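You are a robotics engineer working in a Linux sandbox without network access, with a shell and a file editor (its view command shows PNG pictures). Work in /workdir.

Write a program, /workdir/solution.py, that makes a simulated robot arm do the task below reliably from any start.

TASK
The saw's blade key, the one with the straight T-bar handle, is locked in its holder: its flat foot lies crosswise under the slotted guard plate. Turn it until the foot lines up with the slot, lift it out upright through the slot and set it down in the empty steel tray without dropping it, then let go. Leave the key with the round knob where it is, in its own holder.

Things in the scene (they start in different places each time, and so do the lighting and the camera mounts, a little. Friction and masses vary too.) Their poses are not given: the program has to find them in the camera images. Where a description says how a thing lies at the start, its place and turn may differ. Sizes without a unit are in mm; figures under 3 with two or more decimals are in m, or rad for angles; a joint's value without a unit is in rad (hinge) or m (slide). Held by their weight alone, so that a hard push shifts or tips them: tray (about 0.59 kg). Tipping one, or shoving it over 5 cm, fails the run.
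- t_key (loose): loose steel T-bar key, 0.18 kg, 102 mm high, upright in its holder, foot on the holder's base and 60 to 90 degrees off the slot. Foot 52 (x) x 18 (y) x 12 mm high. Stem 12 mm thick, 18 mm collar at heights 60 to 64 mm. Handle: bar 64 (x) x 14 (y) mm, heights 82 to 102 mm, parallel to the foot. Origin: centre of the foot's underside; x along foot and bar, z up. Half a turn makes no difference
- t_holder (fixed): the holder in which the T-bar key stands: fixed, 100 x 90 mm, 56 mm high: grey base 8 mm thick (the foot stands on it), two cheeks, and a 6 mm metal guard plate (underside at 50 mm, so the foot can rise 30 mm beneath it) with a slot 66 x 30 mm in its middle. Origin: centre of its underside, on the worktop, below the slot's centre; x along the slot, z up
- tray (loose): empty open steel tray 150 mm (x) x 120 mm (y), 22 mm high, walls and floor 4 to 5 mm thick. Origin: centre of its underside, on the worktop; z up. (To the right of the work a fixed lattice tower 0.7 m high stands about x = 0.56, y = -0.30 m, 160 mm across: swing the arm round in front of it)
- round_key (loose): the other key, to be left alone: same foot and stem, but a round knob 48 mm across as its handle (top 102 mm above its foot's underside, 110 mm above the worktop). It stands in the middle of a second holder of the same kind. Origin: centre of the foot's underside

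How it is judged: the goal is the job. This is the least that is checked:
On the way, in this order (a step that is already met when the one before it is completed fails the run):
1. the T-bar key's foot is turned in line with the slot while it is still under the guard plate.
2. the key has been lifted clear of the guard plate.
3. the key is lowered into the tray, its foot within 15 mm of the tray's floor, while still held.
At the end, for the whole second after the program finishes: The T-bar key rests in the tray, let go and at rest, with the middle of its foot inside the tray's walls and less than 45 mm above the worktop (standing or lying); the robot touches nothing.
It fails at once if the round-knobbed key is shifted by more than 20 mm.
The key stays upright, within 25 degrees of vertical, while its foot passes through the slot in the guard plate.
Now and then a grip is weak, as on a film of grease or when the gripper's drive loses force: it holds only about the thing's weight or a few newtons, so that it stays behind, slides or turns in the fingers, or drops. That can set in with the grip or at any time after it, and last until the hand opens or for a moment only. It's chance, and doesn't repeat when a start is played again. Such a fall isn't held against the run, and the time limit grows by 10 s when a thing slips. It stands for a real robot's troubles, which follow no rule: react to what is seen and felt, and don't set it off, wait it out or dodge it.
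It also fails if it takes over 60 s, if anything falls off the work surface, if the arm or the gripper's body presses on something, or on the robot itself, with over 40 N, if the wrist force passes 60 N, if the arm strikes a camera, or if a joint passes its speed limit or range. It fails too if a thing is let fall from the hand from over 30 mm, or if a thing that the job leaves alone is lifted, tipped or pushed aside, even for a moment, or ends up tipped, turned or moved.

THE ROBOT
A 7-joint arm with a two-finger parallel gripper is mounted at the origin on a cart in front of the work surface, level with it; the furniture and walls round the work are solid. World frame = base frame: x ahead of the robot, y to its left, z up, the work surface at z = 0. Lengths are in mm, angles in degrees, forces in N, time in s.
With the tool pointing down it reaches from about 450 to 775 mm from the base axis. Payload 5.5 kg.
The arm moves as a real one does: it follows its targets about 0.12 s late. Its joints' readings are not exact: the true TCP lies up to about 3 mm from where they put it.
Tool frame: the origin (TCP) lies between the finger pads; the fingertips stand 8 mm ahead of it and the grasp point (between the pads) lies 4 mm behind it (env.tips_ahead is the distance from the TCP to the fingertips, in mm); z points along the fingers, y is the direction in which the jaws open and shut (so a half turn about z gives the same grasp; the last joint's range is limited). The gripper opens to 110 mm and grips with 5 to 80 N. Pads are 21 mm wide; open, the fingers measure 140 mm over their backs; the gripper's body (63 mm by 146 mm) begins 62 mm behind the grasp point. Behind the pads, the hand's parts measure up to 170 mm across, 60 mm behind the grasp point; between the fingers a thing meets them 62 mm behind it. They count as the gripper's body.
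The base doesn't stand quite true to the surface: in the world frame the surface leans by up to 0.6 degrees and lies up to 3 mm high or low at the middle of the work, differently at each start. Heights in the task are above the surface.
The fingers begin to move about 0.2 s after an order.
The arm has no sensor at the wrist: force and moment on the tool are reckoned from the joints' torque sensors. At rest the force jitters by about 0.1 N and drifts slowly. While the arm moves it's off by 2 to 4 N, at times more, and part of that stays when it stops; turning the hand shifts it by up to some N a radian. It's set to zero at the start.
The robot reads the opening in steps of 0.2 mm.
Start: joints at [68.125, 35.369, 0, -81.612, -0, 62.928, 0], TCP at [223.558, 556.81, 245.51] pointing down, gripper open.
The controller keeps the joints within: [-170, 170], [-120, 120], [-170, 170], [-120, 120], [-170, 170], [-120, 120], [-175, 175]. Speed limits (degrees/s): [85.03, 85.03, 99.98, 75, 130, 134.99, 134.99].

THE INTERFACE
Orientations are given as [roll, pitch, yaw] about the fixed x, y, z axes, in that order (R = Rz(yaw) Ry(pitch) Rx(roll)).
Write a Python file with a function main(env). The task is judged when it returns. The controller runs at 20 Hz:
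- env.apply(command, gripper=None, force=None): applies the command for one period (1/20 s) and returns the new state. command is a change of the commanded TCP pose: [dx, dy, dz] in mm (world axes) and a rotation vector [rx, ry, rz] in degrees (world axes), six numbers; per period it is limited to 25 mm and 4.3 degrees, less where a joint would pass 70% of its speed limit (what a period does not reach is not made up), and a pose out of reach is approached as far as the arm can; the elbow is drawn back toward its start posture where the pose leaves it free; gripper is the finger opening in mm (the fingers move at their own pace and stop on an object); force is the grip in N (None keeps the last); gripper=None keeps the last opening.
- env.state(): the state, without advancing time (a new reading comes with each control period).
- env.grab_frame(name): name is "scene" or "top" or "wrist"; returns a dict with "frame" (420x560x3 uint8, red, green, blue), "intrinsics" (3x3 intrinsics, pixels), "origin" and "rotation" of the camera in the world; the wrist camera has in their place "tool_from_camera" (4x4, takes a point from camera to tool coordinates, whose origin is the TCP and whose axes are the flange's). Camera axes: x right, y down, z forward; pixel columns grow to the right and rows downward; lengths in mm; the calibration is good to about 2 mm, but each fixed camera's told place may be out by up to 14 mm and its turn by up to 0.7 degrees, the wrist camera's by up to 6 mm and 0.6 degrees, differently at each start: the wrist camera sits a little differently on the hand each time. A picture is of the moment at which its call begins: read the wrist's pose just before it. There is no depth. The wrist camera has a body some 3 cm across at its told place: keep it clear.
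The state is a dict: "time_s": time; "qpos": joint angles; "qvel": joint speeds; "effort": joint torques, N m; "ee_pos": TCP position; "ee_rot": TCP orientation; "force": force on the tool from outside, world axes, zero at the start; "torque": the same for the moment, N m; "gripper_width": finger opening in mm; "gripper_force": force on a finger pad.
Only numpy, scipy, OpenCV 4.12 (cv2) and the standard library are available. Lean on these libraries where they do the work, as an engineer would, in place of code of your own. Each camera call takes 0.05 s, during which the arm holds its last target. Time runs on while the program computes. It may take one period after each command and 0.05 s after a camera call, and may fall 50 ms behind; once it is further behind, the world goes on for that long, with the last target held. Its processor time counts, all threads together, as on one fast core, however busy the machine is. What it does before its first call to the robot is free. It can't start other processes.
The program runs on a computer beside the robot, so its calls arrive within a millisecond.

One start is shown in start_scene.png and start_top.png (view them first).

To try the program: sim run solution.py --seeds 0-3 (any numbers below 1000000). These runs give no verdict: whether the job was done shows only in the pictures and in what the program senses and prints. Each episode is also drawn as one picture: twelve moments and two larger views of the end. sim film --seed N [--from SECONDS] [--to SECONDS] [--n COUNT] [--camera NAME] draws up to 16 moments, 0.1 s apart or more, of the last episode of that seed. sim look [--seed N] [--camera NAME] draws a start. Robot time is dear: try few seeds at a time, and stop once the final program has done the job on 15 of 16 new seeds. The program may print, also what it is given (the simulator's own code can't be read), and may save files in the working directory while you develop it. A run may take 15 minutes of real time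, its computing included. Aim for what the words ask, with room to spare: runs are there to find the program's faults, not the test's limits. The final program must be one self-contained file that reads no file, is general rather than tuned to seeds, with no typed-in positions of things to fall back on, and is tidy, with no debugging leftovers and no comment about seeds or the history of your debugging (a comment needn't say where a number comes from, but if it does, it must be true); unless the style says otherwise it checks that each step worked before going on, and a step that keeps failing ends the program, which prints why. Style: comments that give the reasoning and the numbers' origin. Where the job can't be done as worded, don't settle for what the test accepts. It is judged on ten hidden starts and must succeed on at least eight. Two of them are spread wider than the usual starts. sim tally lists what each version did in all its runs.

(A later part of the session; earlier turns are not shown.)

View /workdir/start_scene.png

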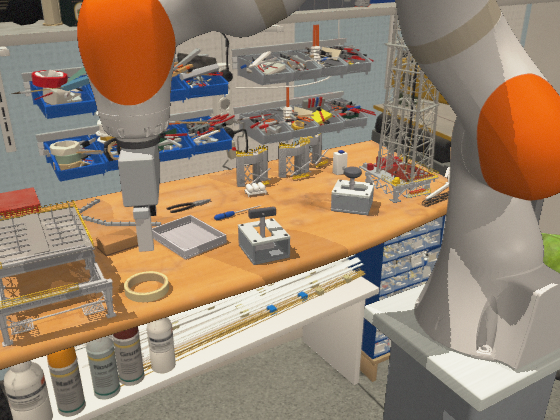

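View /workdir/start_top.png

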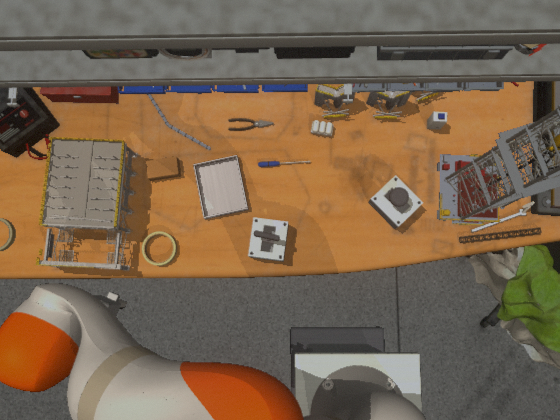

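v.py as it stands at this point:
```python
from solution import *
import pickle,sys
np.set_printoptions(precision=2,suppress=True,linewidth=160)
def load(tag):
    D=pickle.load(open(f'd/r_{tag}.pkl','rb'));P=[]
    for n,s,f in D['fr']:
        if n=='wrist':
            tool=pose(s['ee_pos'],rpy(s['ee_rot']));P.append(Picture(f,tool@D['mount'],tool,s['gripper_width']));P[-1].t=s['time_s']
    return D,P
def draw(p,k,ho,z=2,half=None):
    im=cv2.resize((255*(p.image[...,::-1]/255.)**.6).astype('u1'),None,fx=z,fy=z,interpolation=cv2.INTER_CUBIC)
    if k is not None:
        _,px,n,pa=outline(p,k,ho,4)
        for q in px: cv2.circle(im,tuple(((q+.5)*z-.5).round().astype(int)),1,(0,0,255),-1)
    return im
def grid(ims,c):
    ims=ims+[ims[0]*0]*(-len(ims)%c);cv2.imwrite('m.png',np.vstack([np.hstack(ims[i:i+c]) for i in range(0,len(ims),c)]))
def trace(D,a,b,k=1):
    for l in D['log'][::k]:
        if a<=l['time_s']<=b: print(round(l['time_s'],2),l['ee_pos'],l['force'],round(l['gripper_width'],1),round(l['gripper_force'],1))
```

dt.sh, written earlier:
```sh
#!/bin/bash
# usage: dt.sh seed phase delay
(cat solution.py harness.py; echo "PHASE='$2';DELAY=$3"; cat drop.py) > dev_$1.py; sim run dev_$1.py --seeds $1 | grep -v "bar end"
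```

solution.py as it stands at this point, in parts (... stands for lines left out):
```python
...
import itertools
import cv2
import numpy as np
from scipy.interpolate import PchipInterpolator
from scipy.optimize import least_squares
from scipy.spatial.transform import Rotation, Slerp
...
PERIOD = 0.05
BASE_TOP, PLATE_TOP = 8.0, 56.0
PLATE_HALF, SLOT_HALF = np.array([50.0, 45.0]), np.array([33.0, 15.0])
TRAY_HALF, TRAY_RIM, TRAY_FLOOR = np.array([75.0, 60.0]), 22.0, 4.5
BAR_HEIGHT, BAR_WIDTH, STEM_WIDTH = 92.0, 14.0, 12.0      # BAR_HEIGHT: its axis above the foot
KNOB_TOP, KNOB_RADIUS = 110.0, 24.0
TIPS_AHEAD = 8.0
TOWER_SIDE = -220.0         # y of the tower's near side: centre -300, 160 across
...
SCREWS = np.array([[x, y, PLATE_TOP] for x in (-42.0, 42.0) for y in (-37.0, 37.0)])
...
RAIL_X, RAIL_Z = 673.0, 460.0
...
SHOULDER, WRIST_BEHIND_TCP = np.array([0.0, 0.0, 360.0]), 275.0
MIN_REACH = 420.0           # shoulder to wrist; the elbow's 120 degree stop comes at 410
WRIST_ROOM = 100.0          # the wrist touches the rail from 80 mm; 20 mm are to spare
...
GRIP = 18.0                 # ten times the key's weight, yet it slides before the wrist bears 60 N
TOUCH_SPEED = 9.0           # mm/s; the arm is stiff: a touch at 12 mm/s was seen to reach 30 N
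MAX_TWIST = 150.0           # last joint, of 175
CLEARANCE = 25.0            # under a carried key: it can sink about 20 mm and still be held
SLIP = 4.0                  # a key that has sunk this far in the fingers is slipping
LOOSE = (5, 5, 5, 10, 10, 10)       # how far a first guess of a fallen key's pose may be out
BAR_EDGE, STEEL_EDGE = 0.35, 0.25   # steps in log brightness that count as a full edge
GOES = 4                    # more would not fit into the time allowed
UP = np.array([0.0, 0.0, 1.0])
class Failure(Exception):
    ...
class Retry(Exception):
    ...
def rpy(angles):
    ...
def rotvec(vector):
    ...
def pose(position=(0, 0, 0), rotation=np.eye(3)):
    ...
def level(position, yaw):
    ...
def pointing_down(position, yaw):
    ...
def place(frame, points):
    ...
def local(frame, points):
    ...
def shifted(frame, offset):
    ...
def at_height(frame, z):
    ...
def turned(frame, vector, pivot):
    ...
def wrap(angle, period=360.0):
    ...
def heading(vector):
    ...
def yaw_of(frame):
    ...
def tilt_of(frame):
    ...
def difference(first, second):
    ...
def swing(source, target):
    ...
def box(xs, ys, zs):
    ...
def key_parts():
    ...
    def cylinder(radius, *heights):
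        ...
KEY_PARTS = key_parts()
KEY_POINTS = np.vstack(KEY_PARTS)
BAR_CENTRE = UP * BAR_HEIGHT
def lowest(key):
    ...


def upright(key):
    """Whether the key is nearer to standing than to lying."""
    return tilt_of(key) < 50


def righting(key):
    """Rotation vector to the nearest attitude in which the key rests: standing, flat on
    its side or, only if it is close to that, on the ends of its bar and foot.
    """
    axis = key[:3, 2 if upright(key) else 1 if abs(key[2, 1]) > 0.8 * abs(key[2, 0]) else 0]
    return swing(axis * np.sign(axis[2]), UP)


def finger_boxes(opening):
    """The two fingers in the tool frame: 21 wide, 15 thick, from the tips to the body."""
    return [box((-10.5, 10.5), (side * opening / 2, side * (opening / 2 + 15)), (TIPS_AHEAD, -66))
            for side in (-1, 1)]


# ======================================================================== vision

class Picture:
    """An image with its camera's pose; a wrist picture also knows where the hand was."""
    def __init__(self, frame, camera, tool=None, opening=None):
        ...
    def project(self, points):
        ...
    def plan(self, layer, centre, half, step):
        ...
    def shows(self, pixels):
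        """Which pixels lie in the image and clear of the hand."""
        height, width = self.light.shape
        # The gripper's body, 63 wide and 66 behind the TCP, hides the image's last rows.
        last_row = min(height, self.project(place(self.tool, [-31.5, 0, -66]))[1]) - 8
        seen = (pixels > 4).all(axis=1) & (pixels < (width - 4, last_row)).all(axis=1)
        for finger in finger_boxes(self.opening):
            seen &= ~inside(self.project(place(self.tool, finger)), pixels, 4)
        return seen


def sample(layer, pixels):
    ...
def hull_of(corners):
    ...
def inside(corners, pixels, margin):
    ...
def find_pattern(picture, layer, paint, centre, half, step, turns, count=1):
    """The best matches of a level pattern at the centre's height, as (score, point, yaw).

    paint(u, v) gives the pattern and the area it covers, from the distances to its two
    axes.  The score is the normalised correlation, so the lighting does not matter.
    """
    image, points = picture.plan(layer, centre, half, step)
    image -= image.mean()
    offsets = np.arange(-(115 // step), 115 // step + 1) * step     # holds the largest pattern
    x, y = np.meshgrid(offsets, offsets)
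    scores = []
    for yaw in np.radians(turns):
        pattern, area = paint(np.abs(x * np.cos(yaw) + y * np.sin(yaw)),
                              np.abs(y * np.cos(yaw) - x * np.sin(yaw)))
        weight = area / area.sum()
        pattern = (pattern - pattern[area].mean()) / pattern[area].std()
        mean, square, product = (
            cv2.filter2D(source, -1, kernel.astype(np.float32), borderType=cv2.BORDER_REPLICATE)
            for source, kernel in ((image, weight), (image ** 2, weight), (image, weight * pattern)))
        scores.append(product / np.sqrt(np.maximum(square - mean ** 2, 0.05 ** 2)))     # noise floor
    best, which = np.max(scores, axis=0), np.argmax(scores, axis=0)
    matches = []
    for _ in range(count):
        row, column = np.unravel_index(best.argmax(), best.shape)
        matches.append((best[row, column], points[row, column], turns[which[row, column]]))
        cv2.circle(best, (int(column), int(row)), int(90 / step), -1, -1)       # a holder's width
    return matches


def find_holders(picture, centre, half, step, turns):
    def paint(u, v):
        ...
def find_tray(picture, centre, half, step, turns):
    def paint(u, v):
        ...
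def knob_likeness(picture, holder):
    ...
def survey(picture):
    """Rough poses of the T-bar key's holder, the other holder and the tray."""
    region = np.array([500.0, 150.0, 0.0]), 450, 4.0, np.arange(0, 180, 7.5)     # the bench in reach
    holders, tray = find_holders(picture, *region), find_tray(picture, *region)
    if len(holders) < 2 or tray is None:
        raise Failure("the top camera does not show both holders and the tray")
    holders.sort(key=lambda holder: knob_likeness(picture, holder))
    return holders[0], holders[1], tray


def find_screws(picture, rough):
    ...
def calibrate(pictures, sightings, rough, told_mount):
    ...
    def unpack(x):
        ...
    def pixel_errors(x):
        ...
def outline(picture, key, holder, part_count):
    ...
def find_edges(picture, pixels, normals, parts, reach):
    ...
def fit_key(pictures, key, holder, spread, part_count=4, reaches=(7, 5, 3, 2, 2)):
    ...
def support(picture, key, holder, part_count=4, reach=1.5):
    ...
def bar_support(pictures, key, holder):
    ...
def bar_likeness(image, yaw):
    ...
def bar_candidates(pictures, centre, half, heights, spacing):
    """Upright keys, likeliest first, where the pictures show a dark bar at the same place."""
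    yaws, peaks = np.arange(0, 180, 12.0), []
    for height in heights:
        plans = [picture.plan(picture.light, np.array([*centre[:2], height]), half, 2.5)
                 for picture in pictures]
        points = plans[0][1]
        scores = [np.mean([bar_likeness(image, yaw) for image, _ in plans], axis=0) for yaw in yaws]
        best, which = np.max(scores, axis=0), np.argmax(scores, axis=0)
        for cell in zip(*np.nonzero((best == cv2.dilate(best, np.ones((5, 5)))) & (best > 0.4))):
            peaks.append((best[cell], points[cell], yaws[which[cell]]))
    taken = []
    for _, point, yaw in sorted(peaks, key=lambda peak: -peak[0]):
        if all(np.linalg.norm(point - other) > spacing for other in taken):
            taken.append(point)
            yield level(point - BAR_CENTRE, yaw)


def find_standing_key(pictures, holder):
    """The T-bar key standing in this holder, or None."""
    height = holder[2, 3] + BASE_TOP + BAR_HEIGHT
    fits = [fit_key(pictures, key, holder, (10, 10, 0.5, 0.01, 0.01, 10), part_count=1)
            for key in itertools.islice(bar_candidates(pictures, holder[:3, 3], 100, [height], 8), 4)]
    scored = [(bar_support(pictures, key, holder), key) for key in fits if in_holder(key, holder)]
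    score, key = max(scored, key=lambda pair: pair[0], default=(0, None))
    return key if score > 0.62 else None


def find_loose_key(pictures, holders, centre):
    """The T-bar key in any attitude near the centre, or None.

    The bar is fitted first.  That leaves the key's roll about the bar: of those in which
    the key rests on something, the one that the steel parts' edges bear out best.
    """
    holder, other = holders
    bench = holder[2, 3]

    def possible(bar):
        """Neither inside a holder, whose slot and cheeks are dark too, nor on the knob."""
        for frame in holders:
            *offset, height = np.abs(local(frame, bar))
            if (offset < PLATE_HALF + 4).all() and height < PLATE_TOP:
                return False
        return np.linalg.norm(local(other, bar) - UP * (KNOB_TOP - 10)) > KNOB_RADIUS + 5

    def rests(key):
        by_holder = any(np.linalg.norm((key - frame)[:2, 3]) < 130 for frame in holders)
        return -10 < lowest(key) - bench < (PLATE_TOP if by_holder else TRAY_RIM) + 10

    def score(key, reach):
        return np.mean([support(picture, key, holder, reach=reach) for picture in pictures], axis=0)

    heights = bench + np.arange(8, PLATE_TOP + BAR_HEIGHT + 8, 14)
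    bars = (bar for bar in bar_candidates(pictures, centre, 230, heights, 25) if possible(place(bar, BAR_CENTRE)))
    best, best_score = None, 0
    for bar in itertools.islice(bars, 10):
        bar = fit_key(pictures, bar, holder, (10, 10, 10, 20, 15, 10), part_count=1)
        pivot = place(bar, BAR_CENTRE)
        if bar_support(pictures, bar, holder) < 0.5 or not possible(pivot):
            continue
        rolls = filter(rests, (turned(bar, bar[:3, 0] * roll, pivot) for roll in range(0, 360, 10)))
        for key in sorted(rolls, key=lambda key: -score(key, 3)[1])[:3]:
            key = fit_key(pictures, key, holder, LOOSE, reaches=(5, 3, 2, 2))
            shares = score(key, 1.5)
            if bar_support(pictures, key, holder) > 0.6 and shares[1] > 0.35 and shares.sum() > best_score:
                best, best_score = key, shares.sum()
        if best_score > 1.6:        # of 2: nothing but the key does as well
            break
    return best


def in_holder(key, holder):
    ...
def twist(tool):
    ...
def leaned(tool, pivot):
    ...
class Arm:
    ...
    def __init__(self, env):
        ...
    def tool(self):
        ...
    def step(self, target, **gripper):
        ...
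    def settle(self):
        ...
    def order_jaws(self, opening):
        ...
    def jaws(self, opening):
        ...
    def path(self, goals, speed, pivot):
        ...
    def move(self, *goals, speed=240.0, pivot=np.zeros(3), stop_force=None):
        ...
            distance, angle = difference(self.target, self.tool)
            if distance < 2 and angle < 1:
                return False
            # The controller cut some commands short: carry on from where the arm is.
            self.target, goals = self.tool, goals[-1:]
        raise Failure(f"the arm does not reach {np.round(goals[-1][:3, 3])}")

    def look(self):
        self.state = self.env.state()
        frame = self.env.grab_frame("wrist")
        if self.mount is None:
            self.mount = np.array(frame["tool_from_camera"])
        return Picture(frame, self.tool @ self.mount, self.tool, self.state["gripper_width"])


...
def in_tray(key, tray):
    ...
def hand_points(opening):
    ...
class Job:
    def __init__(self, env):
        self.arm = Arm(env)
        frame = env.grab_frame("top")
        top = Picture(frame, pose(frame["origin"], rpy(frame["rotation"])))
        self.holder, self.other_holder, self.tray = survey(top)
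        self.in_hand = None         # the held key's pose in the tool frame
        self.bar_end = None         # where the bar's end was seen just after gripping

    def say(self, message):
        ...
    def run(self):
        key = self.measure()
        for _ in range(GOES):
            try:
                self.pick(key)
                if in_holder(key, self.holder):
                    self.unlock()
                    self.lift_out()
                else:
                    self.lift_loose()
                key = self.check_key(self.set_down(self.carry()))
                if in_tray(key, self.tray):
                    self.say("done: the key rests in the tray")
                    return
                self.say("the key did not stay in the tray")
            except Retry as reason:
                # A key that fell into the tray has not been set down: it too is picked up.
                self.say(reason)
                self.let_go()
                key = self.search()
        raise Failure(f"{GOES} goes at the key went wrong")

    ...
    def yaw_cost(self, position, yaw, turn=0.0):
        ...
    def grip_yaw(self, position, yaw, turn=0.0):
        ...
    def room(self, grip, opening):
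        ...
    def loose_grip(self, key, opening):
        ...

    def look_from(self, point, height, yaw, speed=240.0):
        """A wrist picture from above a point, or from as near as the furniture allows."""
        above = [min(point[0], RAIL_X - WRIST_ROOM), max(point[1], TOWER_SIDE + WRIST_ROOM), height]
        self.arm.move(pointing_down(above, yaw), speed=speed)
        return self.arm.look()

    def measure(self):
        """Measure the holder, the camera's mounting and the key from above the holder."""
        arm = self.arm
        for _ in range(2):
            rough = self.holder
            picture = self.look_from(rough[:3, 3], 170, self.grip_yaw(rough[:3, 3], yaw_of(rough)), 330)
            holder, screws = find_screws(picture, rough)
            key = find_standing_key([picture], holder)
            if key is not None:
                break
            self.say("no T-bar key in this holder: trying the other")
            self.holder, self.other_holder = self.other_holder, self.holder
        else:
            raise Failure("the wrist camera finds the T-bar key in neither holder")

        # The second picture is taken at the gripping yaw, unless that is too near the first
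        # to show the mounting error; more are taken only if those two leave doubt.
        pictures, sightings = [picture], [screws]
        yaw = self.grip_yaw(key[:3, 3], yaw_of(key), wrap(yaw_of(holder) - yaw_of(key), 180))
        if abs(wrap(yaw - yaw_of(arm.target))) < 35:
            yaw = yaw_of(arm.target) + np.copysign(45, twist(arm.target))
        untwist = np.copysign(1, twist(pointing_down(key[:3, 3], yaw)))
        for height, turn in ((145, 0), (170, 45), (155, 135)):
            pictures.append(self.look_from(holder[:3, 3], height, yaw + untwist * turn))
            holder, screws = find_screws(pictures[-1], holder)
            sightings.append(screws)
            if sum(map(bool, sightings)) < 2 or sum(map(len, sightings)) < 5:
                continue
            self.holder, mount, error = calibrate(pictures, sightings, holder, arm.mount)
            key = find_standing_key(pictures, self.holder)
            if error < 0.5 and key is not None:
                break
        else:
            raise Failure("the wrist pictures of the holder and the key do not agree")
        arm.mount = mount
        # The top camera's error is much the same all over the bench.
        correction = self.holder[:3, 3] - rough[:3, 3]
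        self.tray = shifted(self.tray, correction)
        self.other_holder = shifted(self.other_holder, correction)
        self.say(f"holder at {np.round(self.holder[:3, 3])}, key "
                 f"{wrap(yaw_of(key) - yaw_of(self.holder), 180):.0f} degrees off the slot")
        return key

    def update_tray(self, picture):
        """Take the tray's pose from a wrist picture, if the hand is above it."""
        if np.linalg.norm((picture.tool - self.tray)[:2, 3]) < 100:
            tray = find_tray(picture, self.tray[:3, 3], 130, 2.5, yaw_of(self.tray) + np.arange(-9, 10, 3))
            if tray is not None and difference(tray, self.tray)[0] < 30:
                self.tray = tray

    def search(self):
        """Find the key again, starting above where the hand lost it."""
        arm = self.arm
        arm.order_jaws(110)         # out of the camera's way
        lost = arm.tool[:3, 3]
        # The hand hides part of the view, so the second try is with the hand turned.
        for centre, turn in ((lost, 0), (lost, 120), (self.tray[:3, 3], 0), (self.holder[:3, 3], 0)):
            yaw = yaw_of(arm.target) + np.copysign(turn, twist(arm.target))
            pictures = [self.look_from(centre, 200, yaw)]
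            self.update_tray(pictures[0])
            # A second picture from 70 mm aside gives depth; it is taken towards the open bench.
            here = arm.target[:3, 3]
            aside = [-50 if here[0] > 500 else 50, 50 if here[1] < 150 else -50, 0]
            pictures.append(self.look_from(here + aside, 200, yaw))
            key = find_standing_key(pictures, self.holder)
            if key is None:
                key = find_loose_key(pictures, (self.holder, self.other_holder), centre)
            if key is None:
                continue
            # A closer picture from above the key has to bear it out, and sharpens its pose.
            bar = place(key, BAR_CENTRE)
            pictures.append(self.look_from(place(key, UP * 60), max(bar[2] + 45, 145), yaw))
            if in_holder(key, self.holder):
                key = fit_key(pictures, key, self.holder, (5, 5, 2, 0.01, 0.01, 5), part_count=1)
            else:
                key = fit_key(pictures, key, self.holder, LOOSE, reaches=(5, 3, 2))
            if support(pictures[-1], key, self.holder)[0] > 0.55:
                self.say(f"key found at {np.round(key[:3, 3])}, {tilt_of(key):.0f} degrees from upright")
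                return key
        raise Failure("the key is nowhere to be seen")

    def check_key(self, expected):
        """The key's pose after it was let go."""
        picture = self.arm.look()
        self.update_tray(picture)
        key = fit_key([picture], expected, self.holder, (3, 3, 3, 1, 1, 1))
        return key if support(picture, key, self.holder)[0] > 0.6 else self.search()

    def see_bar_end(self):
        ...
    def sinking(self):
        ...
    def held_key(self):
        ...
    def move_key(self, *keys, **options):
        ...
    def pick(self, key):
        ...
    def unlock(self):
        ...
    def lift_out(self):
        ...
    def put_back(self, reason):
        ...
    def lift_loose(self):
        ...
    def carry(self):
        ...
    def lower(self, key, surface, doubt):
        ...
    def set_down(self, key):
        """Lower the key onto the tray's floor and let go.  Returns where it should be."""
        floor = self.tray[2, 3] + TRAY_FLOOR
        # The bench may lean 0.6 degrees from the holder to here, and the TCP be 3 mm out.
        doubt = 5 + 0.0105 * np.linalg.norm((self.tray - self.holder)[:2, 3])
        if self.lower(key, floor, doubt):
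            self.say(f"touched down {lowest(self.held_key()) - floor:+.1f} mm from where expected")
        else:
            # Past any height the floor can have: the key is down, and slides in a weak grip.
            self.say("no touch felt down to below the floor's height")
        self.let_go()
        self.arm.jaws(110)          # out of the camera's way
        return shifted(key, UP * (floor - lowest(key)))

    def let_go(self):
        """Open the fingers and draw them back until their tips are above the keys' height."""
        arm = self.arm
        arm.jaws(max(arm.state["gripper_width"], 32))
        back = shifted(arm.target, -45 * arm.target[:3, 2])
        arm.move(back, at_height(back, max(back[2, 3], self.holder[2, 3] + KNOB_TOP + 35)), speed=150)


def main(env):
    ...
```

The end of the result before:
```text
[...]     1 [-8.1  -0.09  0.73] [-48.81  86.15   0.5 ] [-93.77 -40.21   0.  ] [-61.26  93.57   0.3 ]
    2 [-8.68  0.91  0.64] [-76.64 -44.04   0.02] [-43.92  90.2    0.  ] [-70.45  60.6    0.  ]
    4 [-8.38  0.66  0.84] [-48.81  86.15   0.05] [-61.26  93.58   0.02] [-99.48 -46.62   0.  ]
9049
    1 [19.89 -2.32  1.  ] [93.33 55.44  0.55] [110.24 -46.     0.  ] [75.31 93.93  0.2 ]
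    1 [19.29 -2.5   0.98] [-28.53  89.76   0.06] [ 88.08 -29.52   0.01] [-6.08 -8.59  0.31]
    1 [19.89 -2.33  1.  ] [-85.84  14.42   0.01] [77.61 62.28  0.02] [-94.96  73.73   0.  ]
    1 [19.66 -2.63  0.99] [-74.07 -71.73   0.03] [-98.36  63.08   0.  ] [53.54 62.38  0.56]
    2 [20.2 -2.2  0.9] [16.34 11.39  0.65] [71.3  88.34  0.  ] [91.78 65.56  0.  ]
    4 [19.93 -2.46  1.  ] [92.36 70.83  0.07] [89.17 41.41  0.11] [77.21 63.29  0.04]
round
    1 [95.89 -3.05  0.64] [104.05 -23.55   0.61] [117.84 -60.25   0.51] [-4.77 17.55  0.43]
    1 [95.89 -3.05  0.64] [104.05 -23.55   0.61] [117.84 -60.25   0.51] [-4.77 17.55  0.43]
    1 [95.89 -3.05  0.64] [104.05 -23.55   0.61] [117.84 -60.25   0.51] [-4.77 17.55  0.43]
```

```bash
cd /workdir; cat > ed.py <<'E'
s=open('solution.py').read()
def rep(a,b):
    global s
    assert s.count(a)==1,(s.count(a),a)
    s=s.replace(a,b)
def between(a,b,new):
    global s
    i=s.index(a);j=s.index(b,i);s=s[:i]+new+s[j:]
def save(): open('solution.py','w').write(s)
E
python3 - <<'E'
from ed import *
rep('''        best, which = np.max(scores, axis=0), np.argmax(scores, axis=0)
        for cell''','''        best, which = np.max(scores, axis=0), np.argmax(scores, axis=0)
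        for picture in pictures[-2:]:       # the black finger pads would pass for bars
            best *= picture.shows(picture.project(points.reshape(-1, 3))).reshape(best.shape)
        for cell''')
between('    fits = [fit_key(pictures, key, holder, (10, 10, 0.5','    score, key = max(scored','''    guesses = (key for key in bar_candidates(pictures, holder[:3, 3], 100, [height], 8) if in_holder(key, holder))
    fits = [fit_key(pictures, key, holder, (10, 10, 0.5, 0.01, 0.01, 10), part_count=1)
            for key in itertools.islice(guesses, 4)]
    scored = [(bar_support(pictures, key, holder), key) for key in fits]
''')
between('    def measure(self):','    def update_tray','''    def measure(self):
        """Measure the holder, the camera's mounting and the key from above the holder.
        Returns the key's pose, or None if the T-bar key is not seen there.
        """
        arm, rough = self.arm, self.holder
        yaw = self.grip_yaw(rough[:3, 3], yaw_of(rough))
        pictures = [self.look_from(rough[:3, 3], 170, yaw, speed=330)]
        holder, screws = find_screws(pictures[0], rough)
        sightings = [screws]

        # The second picture is taken at the gripping yaw, unless that is too near the first
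        # to show the mounting error; more are taken only if those two leave doubt.
        turn = np.copysign(45, twist(arm.target))
        key = find_standing_key(pictures, holder)
        if key is not None and abs(wrap(yaw_of(key) - yaw, 180)) > 35:
            turn = self.grip_yaw(key[:3, 3], yaw_of(key), wrap(yaw_of(holder) - yaw_of(key), 180)) - yaw
        for height in (145, 170, 155):
            yaw += turn
            pictures.append(self.look_from(holder[:3, 3], height, yaw))
            turn = np.copysign(70, twist(arm.target) if len(pictures) == 2 else turn)
            holder, screws = find_screws(pictures[-1], holder)
            sightings.append(screws)
            if sum(map(len, sightings)) < 5:            # so from two pictures at least
                continue
            holder, mount, error = calibrate(pictures, sightings, holder, arm.mount)
            key = find_standing_key(pictures, holder)
            if error < 0.5 and key is not None:
                break
        else:
            return None
        self.holder, arm.mount = holder, mount
        # The top camera's error is much the same all over the bench.
        correction = holder[:3, 3] - rough[:3, 3]
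        self.tray = shifted(self.tray, correction)
        self.other_holder = shifted(self.other_holder, correction)
        self.say(f"holder at {np.round(holder[:3, 3])}, key "
                 f"{wrap(yaw_of(key) - yaw_of(holder), 180):.0f} degrees off the slot")
        return key

''')
rep('''        key = self.measure()
''','''        key = self.measure()
        if key is None:
            self.say("no T-bar key seen in this holder: trying the other")
            self.holder, self.other_holder = self.other_holder, self.holder
            key = self.measure()
        if key is None:
            raise Failure("the wrist camera finds the T-bar key in neither holder")
''')
save()
E
./dt.sh 1 carry 22
```

```text
seed 1: stopped at 28.97 s: the force at the wrist passed 60 N (28.97 s, 1.45 s of it while the program computed)
  peaks (forces smoothed over 0.04 s; joint_speed as a share of its limit): {'wrist_N': 61.66, 'joint_speed': 0.69}
  printed:
      4.0 s  holder at [433.  74.   1.], key 21 degrees off the slot
      7.9 s  gripped, 14.0 mm wide
      9.1 s  turned in line with the slot
     10.7 s  lifted out
     12.3 s  the key slid out of the fingers
          tray [ 512.95 -114.38    1.31] [ 0.  -7.5 -0. ] 0.0
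     17.3 s  key found at [ 528. -130.   15.], 79 degrees from upright
     23.4 s  gripped, 11.6 mm wide
     28.6 s  touched down +1.4 mm from where expected
    tag 35341
seed 1 drawn, picture: /workdir/pics/film_12_1.png
1 run
```

```bash
cd /workdir; ls d; python3 - <<'E'
from v import *
D,P=load('35341_carry22');trace(D,20,24,3);trace(D,28,30);print(D['in_hand'],D['log'][-1])
E
sim film --seed 1 --from 20 --to 29 --n 12 --camera wrist
```

```text
p_scene.pkl
p_top.pkl
p_wrist.pkl
r_15175.pkl
r_19049.pkl
r_34651.pkl
r_35341.pkl
r_35341_a.pkl
r_35341_carry22.pkl
r_35928.pkl
top_5175.pkl
top_9049.pkl
w_9049.pkl
20.1 [ 544.95 -133.95   47.37] [-7.78  4.45 -0.71] 30.0 0.0
20.25 [ 545.82 -136.85   40.8 ] [-7.84  3.88 -0.56] 30.0 0.0
20.4 [ 546.53 -139.4    35.09] [-7.06  4.67 -1.16] 30.0 0.0
20.55 [ 546.79 -140.31   33.03] [-6.51  3.8   0.05] 30.0 0.0
20.7 [ 546.85 -140.39   32.84] [-6.58  3.43  0.62] 30.0 0.0
20.85 [ 546.89 -140.46   32.66] [-6.84  3.26  0.42] 30.0 0.0
21.0 [ 547.01 -140.83   31.83] [-6.47  3.55  0.45] 30.0 0.0
21.15 [ 547.16 -141.35   30.64] [-6.53  2.85 -0.29] 30.0 0.0
21.3 [ 547.32 -141.89   29.43] [-6.52  4.03  0.21] 30.0 0.0
21.45 [ 547.48 -142.43   28.21] [-7.03  4.04  0.68] 30.0 0.0
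21.6 [ 547.65 -142.97   26.99] [-6.52  4.08  0.97] 30.0 0.0
21.75 [ 547.81 -143.52   25.78] [-7.09  4.32  0.77] 30.0 0.0
21.9 [ 547.97 -144.05   24.56] [-7.27  4.6   1.33] 30.0 0.0
22.05 [ 548.13 -144.6    23.35] [-7.32  4.07  0.18] 30.0 0.0
22.2 [ 548.29 -145.13   22.12] [-7.71  4.41  1.04] 30.0 0.3
22.35 [ 548.62 -145.63   21.15] [-10.1    7.18  16.1 ] 30.0 7.7
22.5 [ 548.6  -145.55   21.49] [-8.89  4.25  7.63] 30.0 3.5
22.65 [ 548.55 -145.48   21.89] [-7.97  4.02  2.39] 30.0 0.9
22.8 [ 548.52 -145.42   22.63] [-7.17  4.64  0.7 ] 30.0 0.0
22.95 [ 548.5  -145.42   22.84] [-6.76  4.76  0.75] 30.0 0.0
23.1 [ 548.5  -145.42   22.86] [-6.99  4.66  0.81] 30.0 0.0
23.25 [ 548.5  -145.42   22.86] [-6.99  4.66  0.9 ] 20.8 0.0
23.4 [ 548.52 -145.44   22.9 ] [-7.2   4.49  2.29] 11.6 17.7
23.55 [ 548.48 -145.42   23.19] [-6.94  4.87 -0.11] 11.6 17.7
23.7 [ 548.4  -145.39   26.8 ] [-5.99  4.52 -2.48] 11.6 17.7
23.85 [ 548.45 -145.39   33.76] [-5.94  3.03 -1.69] 11.6 17.7
24.0 [ 548.47 -145.39   41.17] [-7.2   4.94 -2.36] 11.6 17.7
28.0 [ 488.08 -113.03   23.62] [-5.62  1.79 -0.38] 11.6 17.7
28.05 [ 488.07 -113.03   23.2 ] [-5.    1.54 -0.53] 11.6 17.7
28.1 [ 488.06 -113.03   22.78] [-4.88  1.64 -0.48] 11.6 17.7
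28.15 [ 488.06 -113.02   22.34] [-4.84  1.72 -0.64] 11.6 17.7
28.2 [ 488.06 -113.03   21.9 ] [-4.55  1.89 -1.12] 11.6 17.7
28.25 [ 488.06 -113.03   21.47] [-4.62  1.46 -1.12] 11.6 17.7
28.3 [ 488.06 -113.03   21.03] [-4.34  1.72 -1.06] 11.6 17.7
28.35 [ 488.05 -113.03   20.59] [-4.19  1.23 -0.76] 11.6 17.7
28.4 [ 488.06 -113.03   20.15] [-3.95  0.84 -0.92] 11.6 17.7
28.45 [ 488.06 -113.03   19.72] [-4.75  0.58 -0.63] 11.6 17.7
28.5 [ 488.07 -113.04   19.29] [-4.9   0.62  3.01] 11.6 18.9
28.55 [ 488.13 -113.08   18.93] [-6.81  1.43 10.56] 11.6 22.2
28.6 [ 488.18 -113.11   18.64] [-8.3   3.19 19.14] 11.4 26.6
28.65 [ 488.18 -113.1    18.73] [-8.32  3.1  14.28] 11.4 24.2
28.7 [ 488.14 -113.09   18.9 ] [-7.31  2.54  9.11] 11.6 22.2
28.75 [ 488.14 -113.08   18.97] [-6.8   2.26  7.3 ] 11.6 21.4
28.8 [ 488.13 -113.08   19.01] [-6.74  2.13  6.65] 11.6 21.1
28.85 [ 488.13 -113.08   19.02] [-6.54  2.19  6.09] 11.6 21.1
28.9 [ 488.37 -113.51   19.31] [-5.84 -9.93 53.57] 20.3 27.1
28.95 [ 489.04 -114.25   20.06] [ -6.79 -12.73  66.85] 27.6 33.7
[[-0.05 -0.15 -0.99 26.26]
 [ 0.95 -0.3   0.   -0.  ]
 [-0.29 -0.94  0.16 -1.41]
 [ 0.    0.    0.    1.  ]] {'time_s': 28.95, 'qpos': array([   9.63,   47.35,  -16.89, -112.97,  -22.97,   11.96,   19.84]), 'qvel': array([-0.23, -0.87, -0.91,  0.53, -0.08,  0.31, -0.01]), 'effort': array([  7.53, -24.22,  10.55,   2.28,   1.21,  -2.06,  -0.06]), 'ee_pos': array([ 489.04, -114.25,   20.06]), 'ee_rot': array([-162.43,    8.87, -177.26]), 'force': array([ -6.79, -12.73,  66.85]), 'torque': array([-4.75, -0.8 , -0.6 ]), 'gripper_force': 33.70760874822736, 'gripper_width': 27.588}
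picture: /workdir/pics/part_1_1.png
```

```bash
cd /workdir; python3 - <<'E'
from ed import *
between('        arm = self.arm\n        arm.jaws(max(arm.state','        back = shifted(arm.target, -45','''        arm = self.arm
        width, arm.held = arm.state["gripper_width"], None
        if arm.state["gripper_force"] > 0.5 and width > 2:
            # If the jaws' line slopes, opening drives the lower finger down, and by a lying key
            # into the floor: rise a little, and open by no more than that makes room for.
            slope = abs(arm.target[2, 1])
            if slope > 0.03:
                arm.move(shifted(arm.target, UP * 2))
            arm.jaws(width + min(18, 3 / max(slope, 0.03)))
''')
rep('''        if arm.state["gripper_force"] > 0.5 and width > 2:''','''        if 2 < width < 26:          # neither shut on nothing nor open already''')
save()
E
./dt.sh 1 carry 22 & ./dt.sh 4 carry 20 & ./dt.sh 6 lift_out 16 & wait
```

```text
seed 6: ran (27.64 s, 1.04 s of it while the program computed)
  peaks (forces smoothed over 0.04 s; joint_speed as a share of its limit): {'wrist_N': 29.2, 'joint_speed': 0.59}
  printed:
      4.2 s  holder at [512. 365.   4.], key -77 degrees off the slot
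      6.8 s  gripped, 14.0 mm wide
      9.6 s  turned in line with the slot
     10.9 s  the key slid out of the fingers
          tray [444.28 213.48   4.41] [0. 0. 0.] 0.0
     14.9 s  key found at [515. 362.  14.], 0 degrees from upright
     17.5 s  gripped, 14.0 mm wide
     18.4 s  turned in line with the slot
     20.0 s  lifted out
     24.2 s  touched down +0.5 mm from where expected
          tray [444.28 213.48   4.41] [-2.5  2.5 -0. ] 0.0
     26.3 s  done: the key rests in the tray
    tag 19049
seed 6 drawn, picture: /workdir/pics/film_14_6.png
1 run
seed 1: ran (33.09 s, 1.39 s of it while the program computed)
  peaks (forces smoothed over 0.04 s; joint_speed as a share of its limit): {'wrist_N': 11.65, 'joint_speed': 0.69}
  printed:
      3.9 s  holder at [433.  74.   1.], key 21 degrees off the slot
      7.8 s  gripped, 14.0 mm wide
      9.0 s  turned in line with the slot
     10.6 s  lifted out
     12.2 s  the key slid out of the fingers
          tray [ 513.03 -114.33    1.29] [ 0.  -7.5 -0. ] 0.0
     17.2 s  key found at [ 531. -128.   16.], 79 degrees from upright
     23.4 s  gripped, 11.6 mm wide
     28.6 s  touched down +2.7 mm from where expected
          tray [ 513.03 -121.83    1.29] [0.  2.5 0. ] 0.0
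     31.7 s  done: the key rests in the tray
    tag 35341
seed 1 drawn, picture: /workdir/pics/film_15_1.png
1 run
seed 4: ran (35.54 s, 3.44 s of it while the program computed)
  peaks (forces smoothed over 0.04 s; joint_speed as a share of its limit): {'wrist_N': 5.51, 'joint_speed': 0.58}
  printed:
      4.4 s  holder at [577. -17.   0.], key 40 degrees off the slot
      7.0 s  gripped, 13.8 mm wide
      9.1 s  turned in line with the slot
     10.7 s  lifted out
     12.2 s  the key slid out of the fingers
          tray [553.23 278.99   0.05] [0. 0. 0.] 0.0
          tray [553.23 278.99   0.05] [0. 0. 0.] 0.0
     22.6 s  key found at [614. 274.  56.], 125 degrees from upright
     28.9 s  the fingers closed to 0.5 mm, which is not the key
          tray [553.23 278.99   0.05] [-5.  0.  0.] 0.0
     34.2 s  key found at [572. 279.  90.], 145 degrees from upright
    stopped: the key has fallen so that the hand cannot get at it
    tag 35928
seed 4 drawn, picture: /workdir/pics/film_13_4.png
1 run
```

```bash
cd /workdir; python3 - <<'E'
from v import *
D,P=load('35928_carry20');print([round(p.t,1) for p in P])
D2,P2=load('35341_carry22')
grid([draw(p,None,D['holder'],1) for p in P[5:]]+[draw(P2[-1],None,D['holder'],1)],3)
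E
```

View /workdir/m.png

```text
[3.3, 4.4, 7.0, 9.1, 10.7, 14.5, 15.3, 18.0, 20.0, 20.9, 22.6, 31.4, 32.4, 34.2]
```

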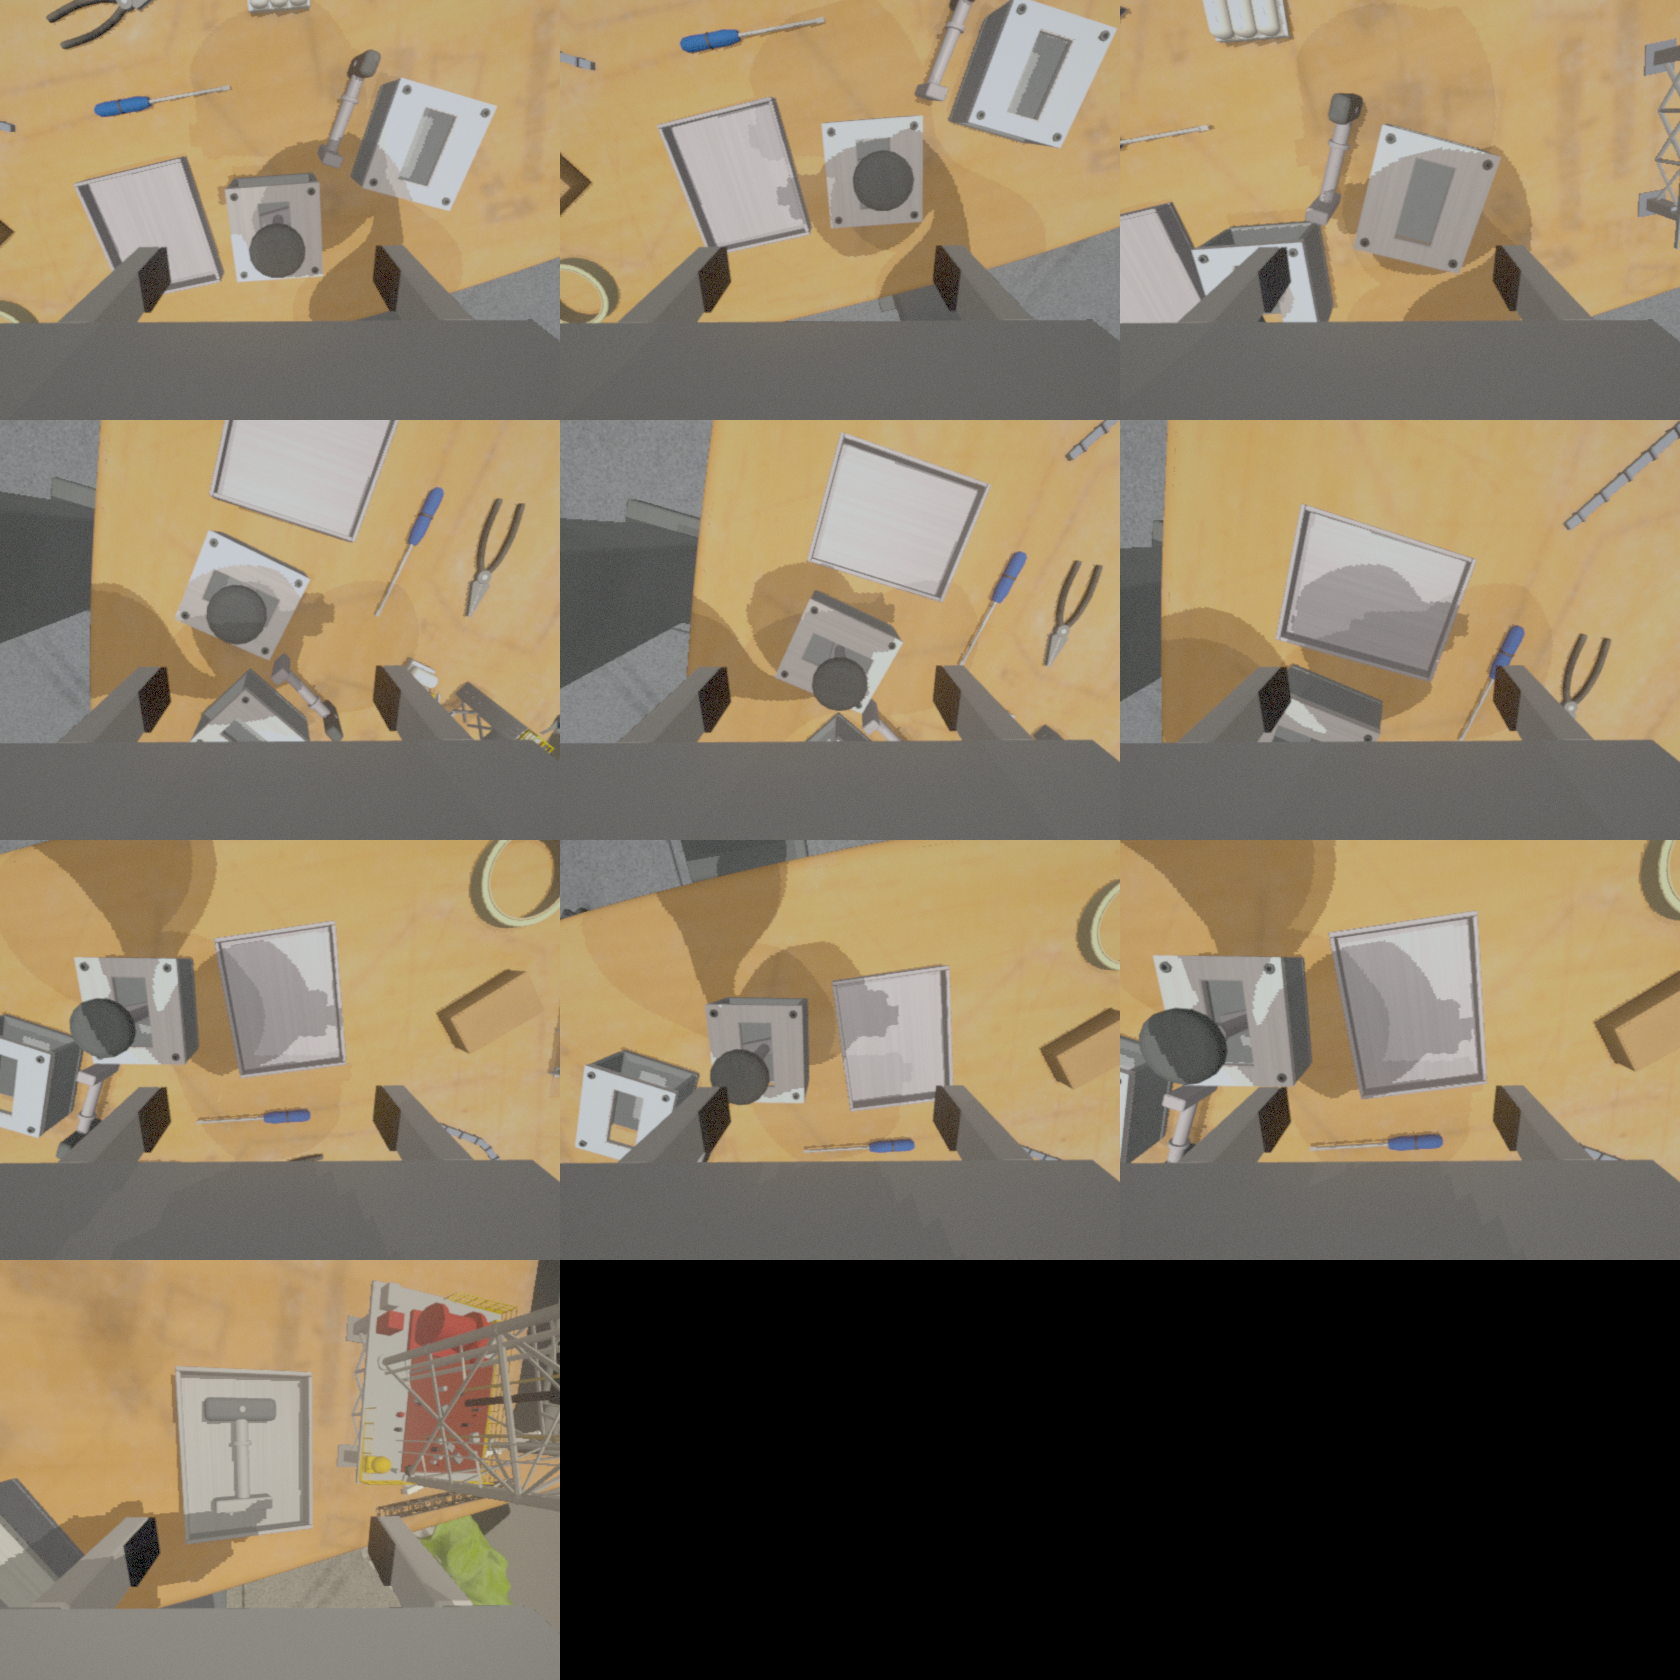

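```bash
cd /workdir; python3 - <<'E'
from ed import *
between('def righting(key):','def finger_boxes','''def righting(key):
    """Rotation vector towards standing or, for a lying key, towards lying flat.

    A lying key is rolled by 40 degrees at most, or the hand's body would meet the bench.
    That takes one that has landed on the ends of its bar and foot past its point of balance.
    """
    if upright(key):
        return swing(key[:3, 2], UP)
    to_flat = swing(key[:3, 1] * np.copysign(1, key[2, 1]), UP)
    return to_flat * 40 / max(np.linalg.norm(to_flat), 40)


''')
between('def find_loose_key','    def rests(key):','''def end_on_candidates(pictures, centre, bench):
    """Keys with the bar vertical, likeliest first, where a spot is dark at all its heights."""
    plans = [picture.plan(picture.light, np.array([*centre[:2], bench + height]), 60, 2.0)
             for picture in pictures for height in (15, 35, 55)]
    image, points = np.max([plan for plan, _ in plans], axis=0), plans[1][1]
    darker = cv2.blur(image, (17, 17)) - cv2.blur(image, (5, 5))
    cells = zip(*np.nonzero((darker == cv2.dilate(darker, np.ones((9, 9)))) & (darker > 0.15)))
    for cell in sorted(cells, key=lambda cell: -darker[cell]):
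        yield pose(points[cell], rotvec([0, 90, 0])) @ pose(-BAR_CENTRE)


def find_loose_key(pictures, holder, centre, is_new):
    """The T-bar key in any attitude with its bar near the centre, or None.

    is_new(point) says whether something dark has turned up there since the start.  The bar
    is fitted first.  That leaves the key's roll about the bar: of those in which the key
    can rest on something, the one that the steel parts' edges bear out best.
    """
    bench = holder[2, 3]

    def possible(key):
        """At a new dark spot, and not inside the holder, whose slot and cheeks are dark too."""
        bar = place(key, BAR_CENTRE)
        return is_new(bar) and (np.abs(local(holder, bar)) > (*(PLATE_HALF + 4), PLATE_TOP)).any()

''')
between('    def rests(key):','    def score(key, reach)','''    def rests(key):
        return -10 < lowest(key) - bench < PLATE_TOP + 10 and tilt_of(key) < 130

''')
between('    bars = (bar for bar in bar_candidates(pictures, centre, 230','        rolls = filter','''    bars = [*itertools.islice(filter(possible, bar_candidates(pictures, centre, 110, heights, 20)), 5),
            *itertools.islice(filter(possible, end_on_candidates(pictures, centre, bench)), 2)]
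    best, best_score = None, 0
    for bar in bars:
        bar = fit_key(pictures, bar, holder, (10, 10, 10, 30, 15, 15), part_count=1)
        if bar_support(pictures, bar, holder) < 0.45 or not possible(bar):
            continue
        pivot = place(bar, BAR_CENTRE)
''')
rep('''        # The gripper's body, 63 wide and 66 behind the TCP, hides the image's last rows.
        last_row = min(height, self.project(place(self.tool, [-31.5, 0, -66]))[1]) - 8''',
'''        # The gripper's body hides the image's last rows, from about this point of its front.
        last_row = min(height, self.project(place(self.tool, [-24, 0, -66]))[1]) - 6''')
rep('''        frame = env.grab_frame("top")
        top = Picture(frame, pose(frame["origin"], rpy(frame["rotation"])))
        self.holder, self.other_holder, self.tray = survey(top)
''','''        self.start_pose, self.start_picture = self.arm.tool, self.arm.look_from_top()
        self.holder, self.other_holder, self.tray = survey(self.start_picture)
        self.top_error = None       # true place less the place that the top camera gives
''')
rep('''        correction = holder[:3, 3] - rough[:3, 3]
        self.tray = shifted(self.tray, correction)
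        self.other_holder = shifted(self.other_holder, correction)
''','''        self.top_error = holder[:3, 3] - rough[:3, 3]
        self.tray = shifted(self.tray, self.top_error)
        self.other_holder = shifted(self.other_holder, self.top_error)
''')
rep('''    def look(self):
''','''    def look_from_top(self):
        frame = self.env.grab_frame("top")
        return Picture(frame, pose(frame["origin"], rpy(frame["rotation"])))

    def look(self):
''')
between('    def search(self):','    def check_key','''    def look_twice(self, point, yaw):
        """Two wrist pictures from above a point, 70 mm apart to give depth."""
        y = max(point[1], TOWER_SIDE + WRIST_ROOM + 35)
        side = np.copysign(35, self.arm.target[1, 3] - y)
        pictures = [self.look_from((point[0], y + offset), 185, yaw, speed=330) for offset in (side, -side)]
        self.update_tray(pictures[-1])
        return pictures

    def search(self):
        """Find the key again after it has left the hand."""
        arm = self.arm
        arm.order_jaws(110)         # out of the camera's way
        if np.linalg.norm((arm.tool - self.holder)[:2, 3]) < 60:
            key = find_standing_key(self.look_twice(self.holder[:3, 3], yaw_of(arm.target)), self.holder)
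            if key is not None:
                self.say("the key stands in its holder")
                return key

        # With the arm back at its start, shadow and all, the top picture differs from the
        # first only by the key: where it has grown darker lies the bar.
        arm.move(self.start_pose, speed=330)
        top = arm.look_from_top()
        darker = cv2.blur(self.start_picture.light - top.light, (3, 3))
        near_darker = cv2.dilate(darker, np.ones((9, 9)))       # within about 10 mm

        def is_new(point):
            return sample(near_darker, top.project([[point - self.top_error]]))[0, 0] > 0.25

        image, points = top.plan(darker, BENCH_MIDDLE + UP * 30, BENCH_HALF, 3.0)
        image = cv2.GaussianBlur(image, (0, 0), 2.5) * (points[..., 0] > 350)      # not the arm
        for _ in range(3):
            _, change, _, cell = cv2.minMaxLoc(image)
            if change < 0.1:
                break
            cv2.circle(image, cell, 20, 0, -1)
            centre = points[cell[::-1]] + self.top_error
            pictures = self.look_twice(centre, heading(centre) + 180)
            key = find_standing_key(pictures, self.holder)
            if key is None:
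                key = find_loose_key(pictures, self.holder, centre, is_new)
            if key is not None:
                self.say(f"key found at {np.round(key[:3, 3])}, {tilt_of(key):.0f} degrees from upright")
                return key
        raise Failure("the key is nowhere to be seen")

''')
rep('''    region = np.array([500.0, 150.0, 0.0]), 450, 4.0, np.arange(0, 180, 7.5)     # the bench in reach''','''    region = BENCH_MIDDLE, BENCH_HALF, 4.0, np.arange(0, 180, 7.5)''')
rep("GOES = 4 ","BENCH_MIDDLE, BENCH_HALF = np.array([500.0, 150.0, 0.0]), 450       # the square that is searched\nGOES = 4 ")
rep('''        self.let_go()
        self.arm.jaws(110)          # out of the camera's way
''','''        if key[2, 3] - lowest(key) > 14:
            raise Retry("the key is on edge, its foot not yet flat on the floor: letting it tip over")
        self.let_go()
        self.arm.jaws(110)          # out of the camera's way
''')
save()
E
python3 - <<'E'
from v import *
import time
for n in('35928_carry20','35341_carry22'):
    D,P=load(n);p=P[5];print(p.project(place(p.tool,[-24,0,-66])))
D,P=load('35928_carry20');ho=D['holder']
pp=[P[5],P[7]];c=np.array([680,50,0.]);t=time.time()
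k=find_loose_key(pp,ho,c,lambda p:np.linalg.norm((p-c)[:2])<50);print(time.time()-t,k,[support(p,k,ho) for p in pp])
grid([draw(p,k,ho,2) for p in pp],2)
E
```

View /workdir/m.png

```text
[260.63 327.86]
[245.06 340.53]
1.0130937099456787 [[  0.06   0.52   0.85 583.27]
 [ -0.04   0.86  -0.52  70.88]
 [ -1.    -0.     0.07  23.29]
 [  0.     0.     0.     1.  ]] [array([0.95, 0.98]), array([0.98, 0.98])]
```

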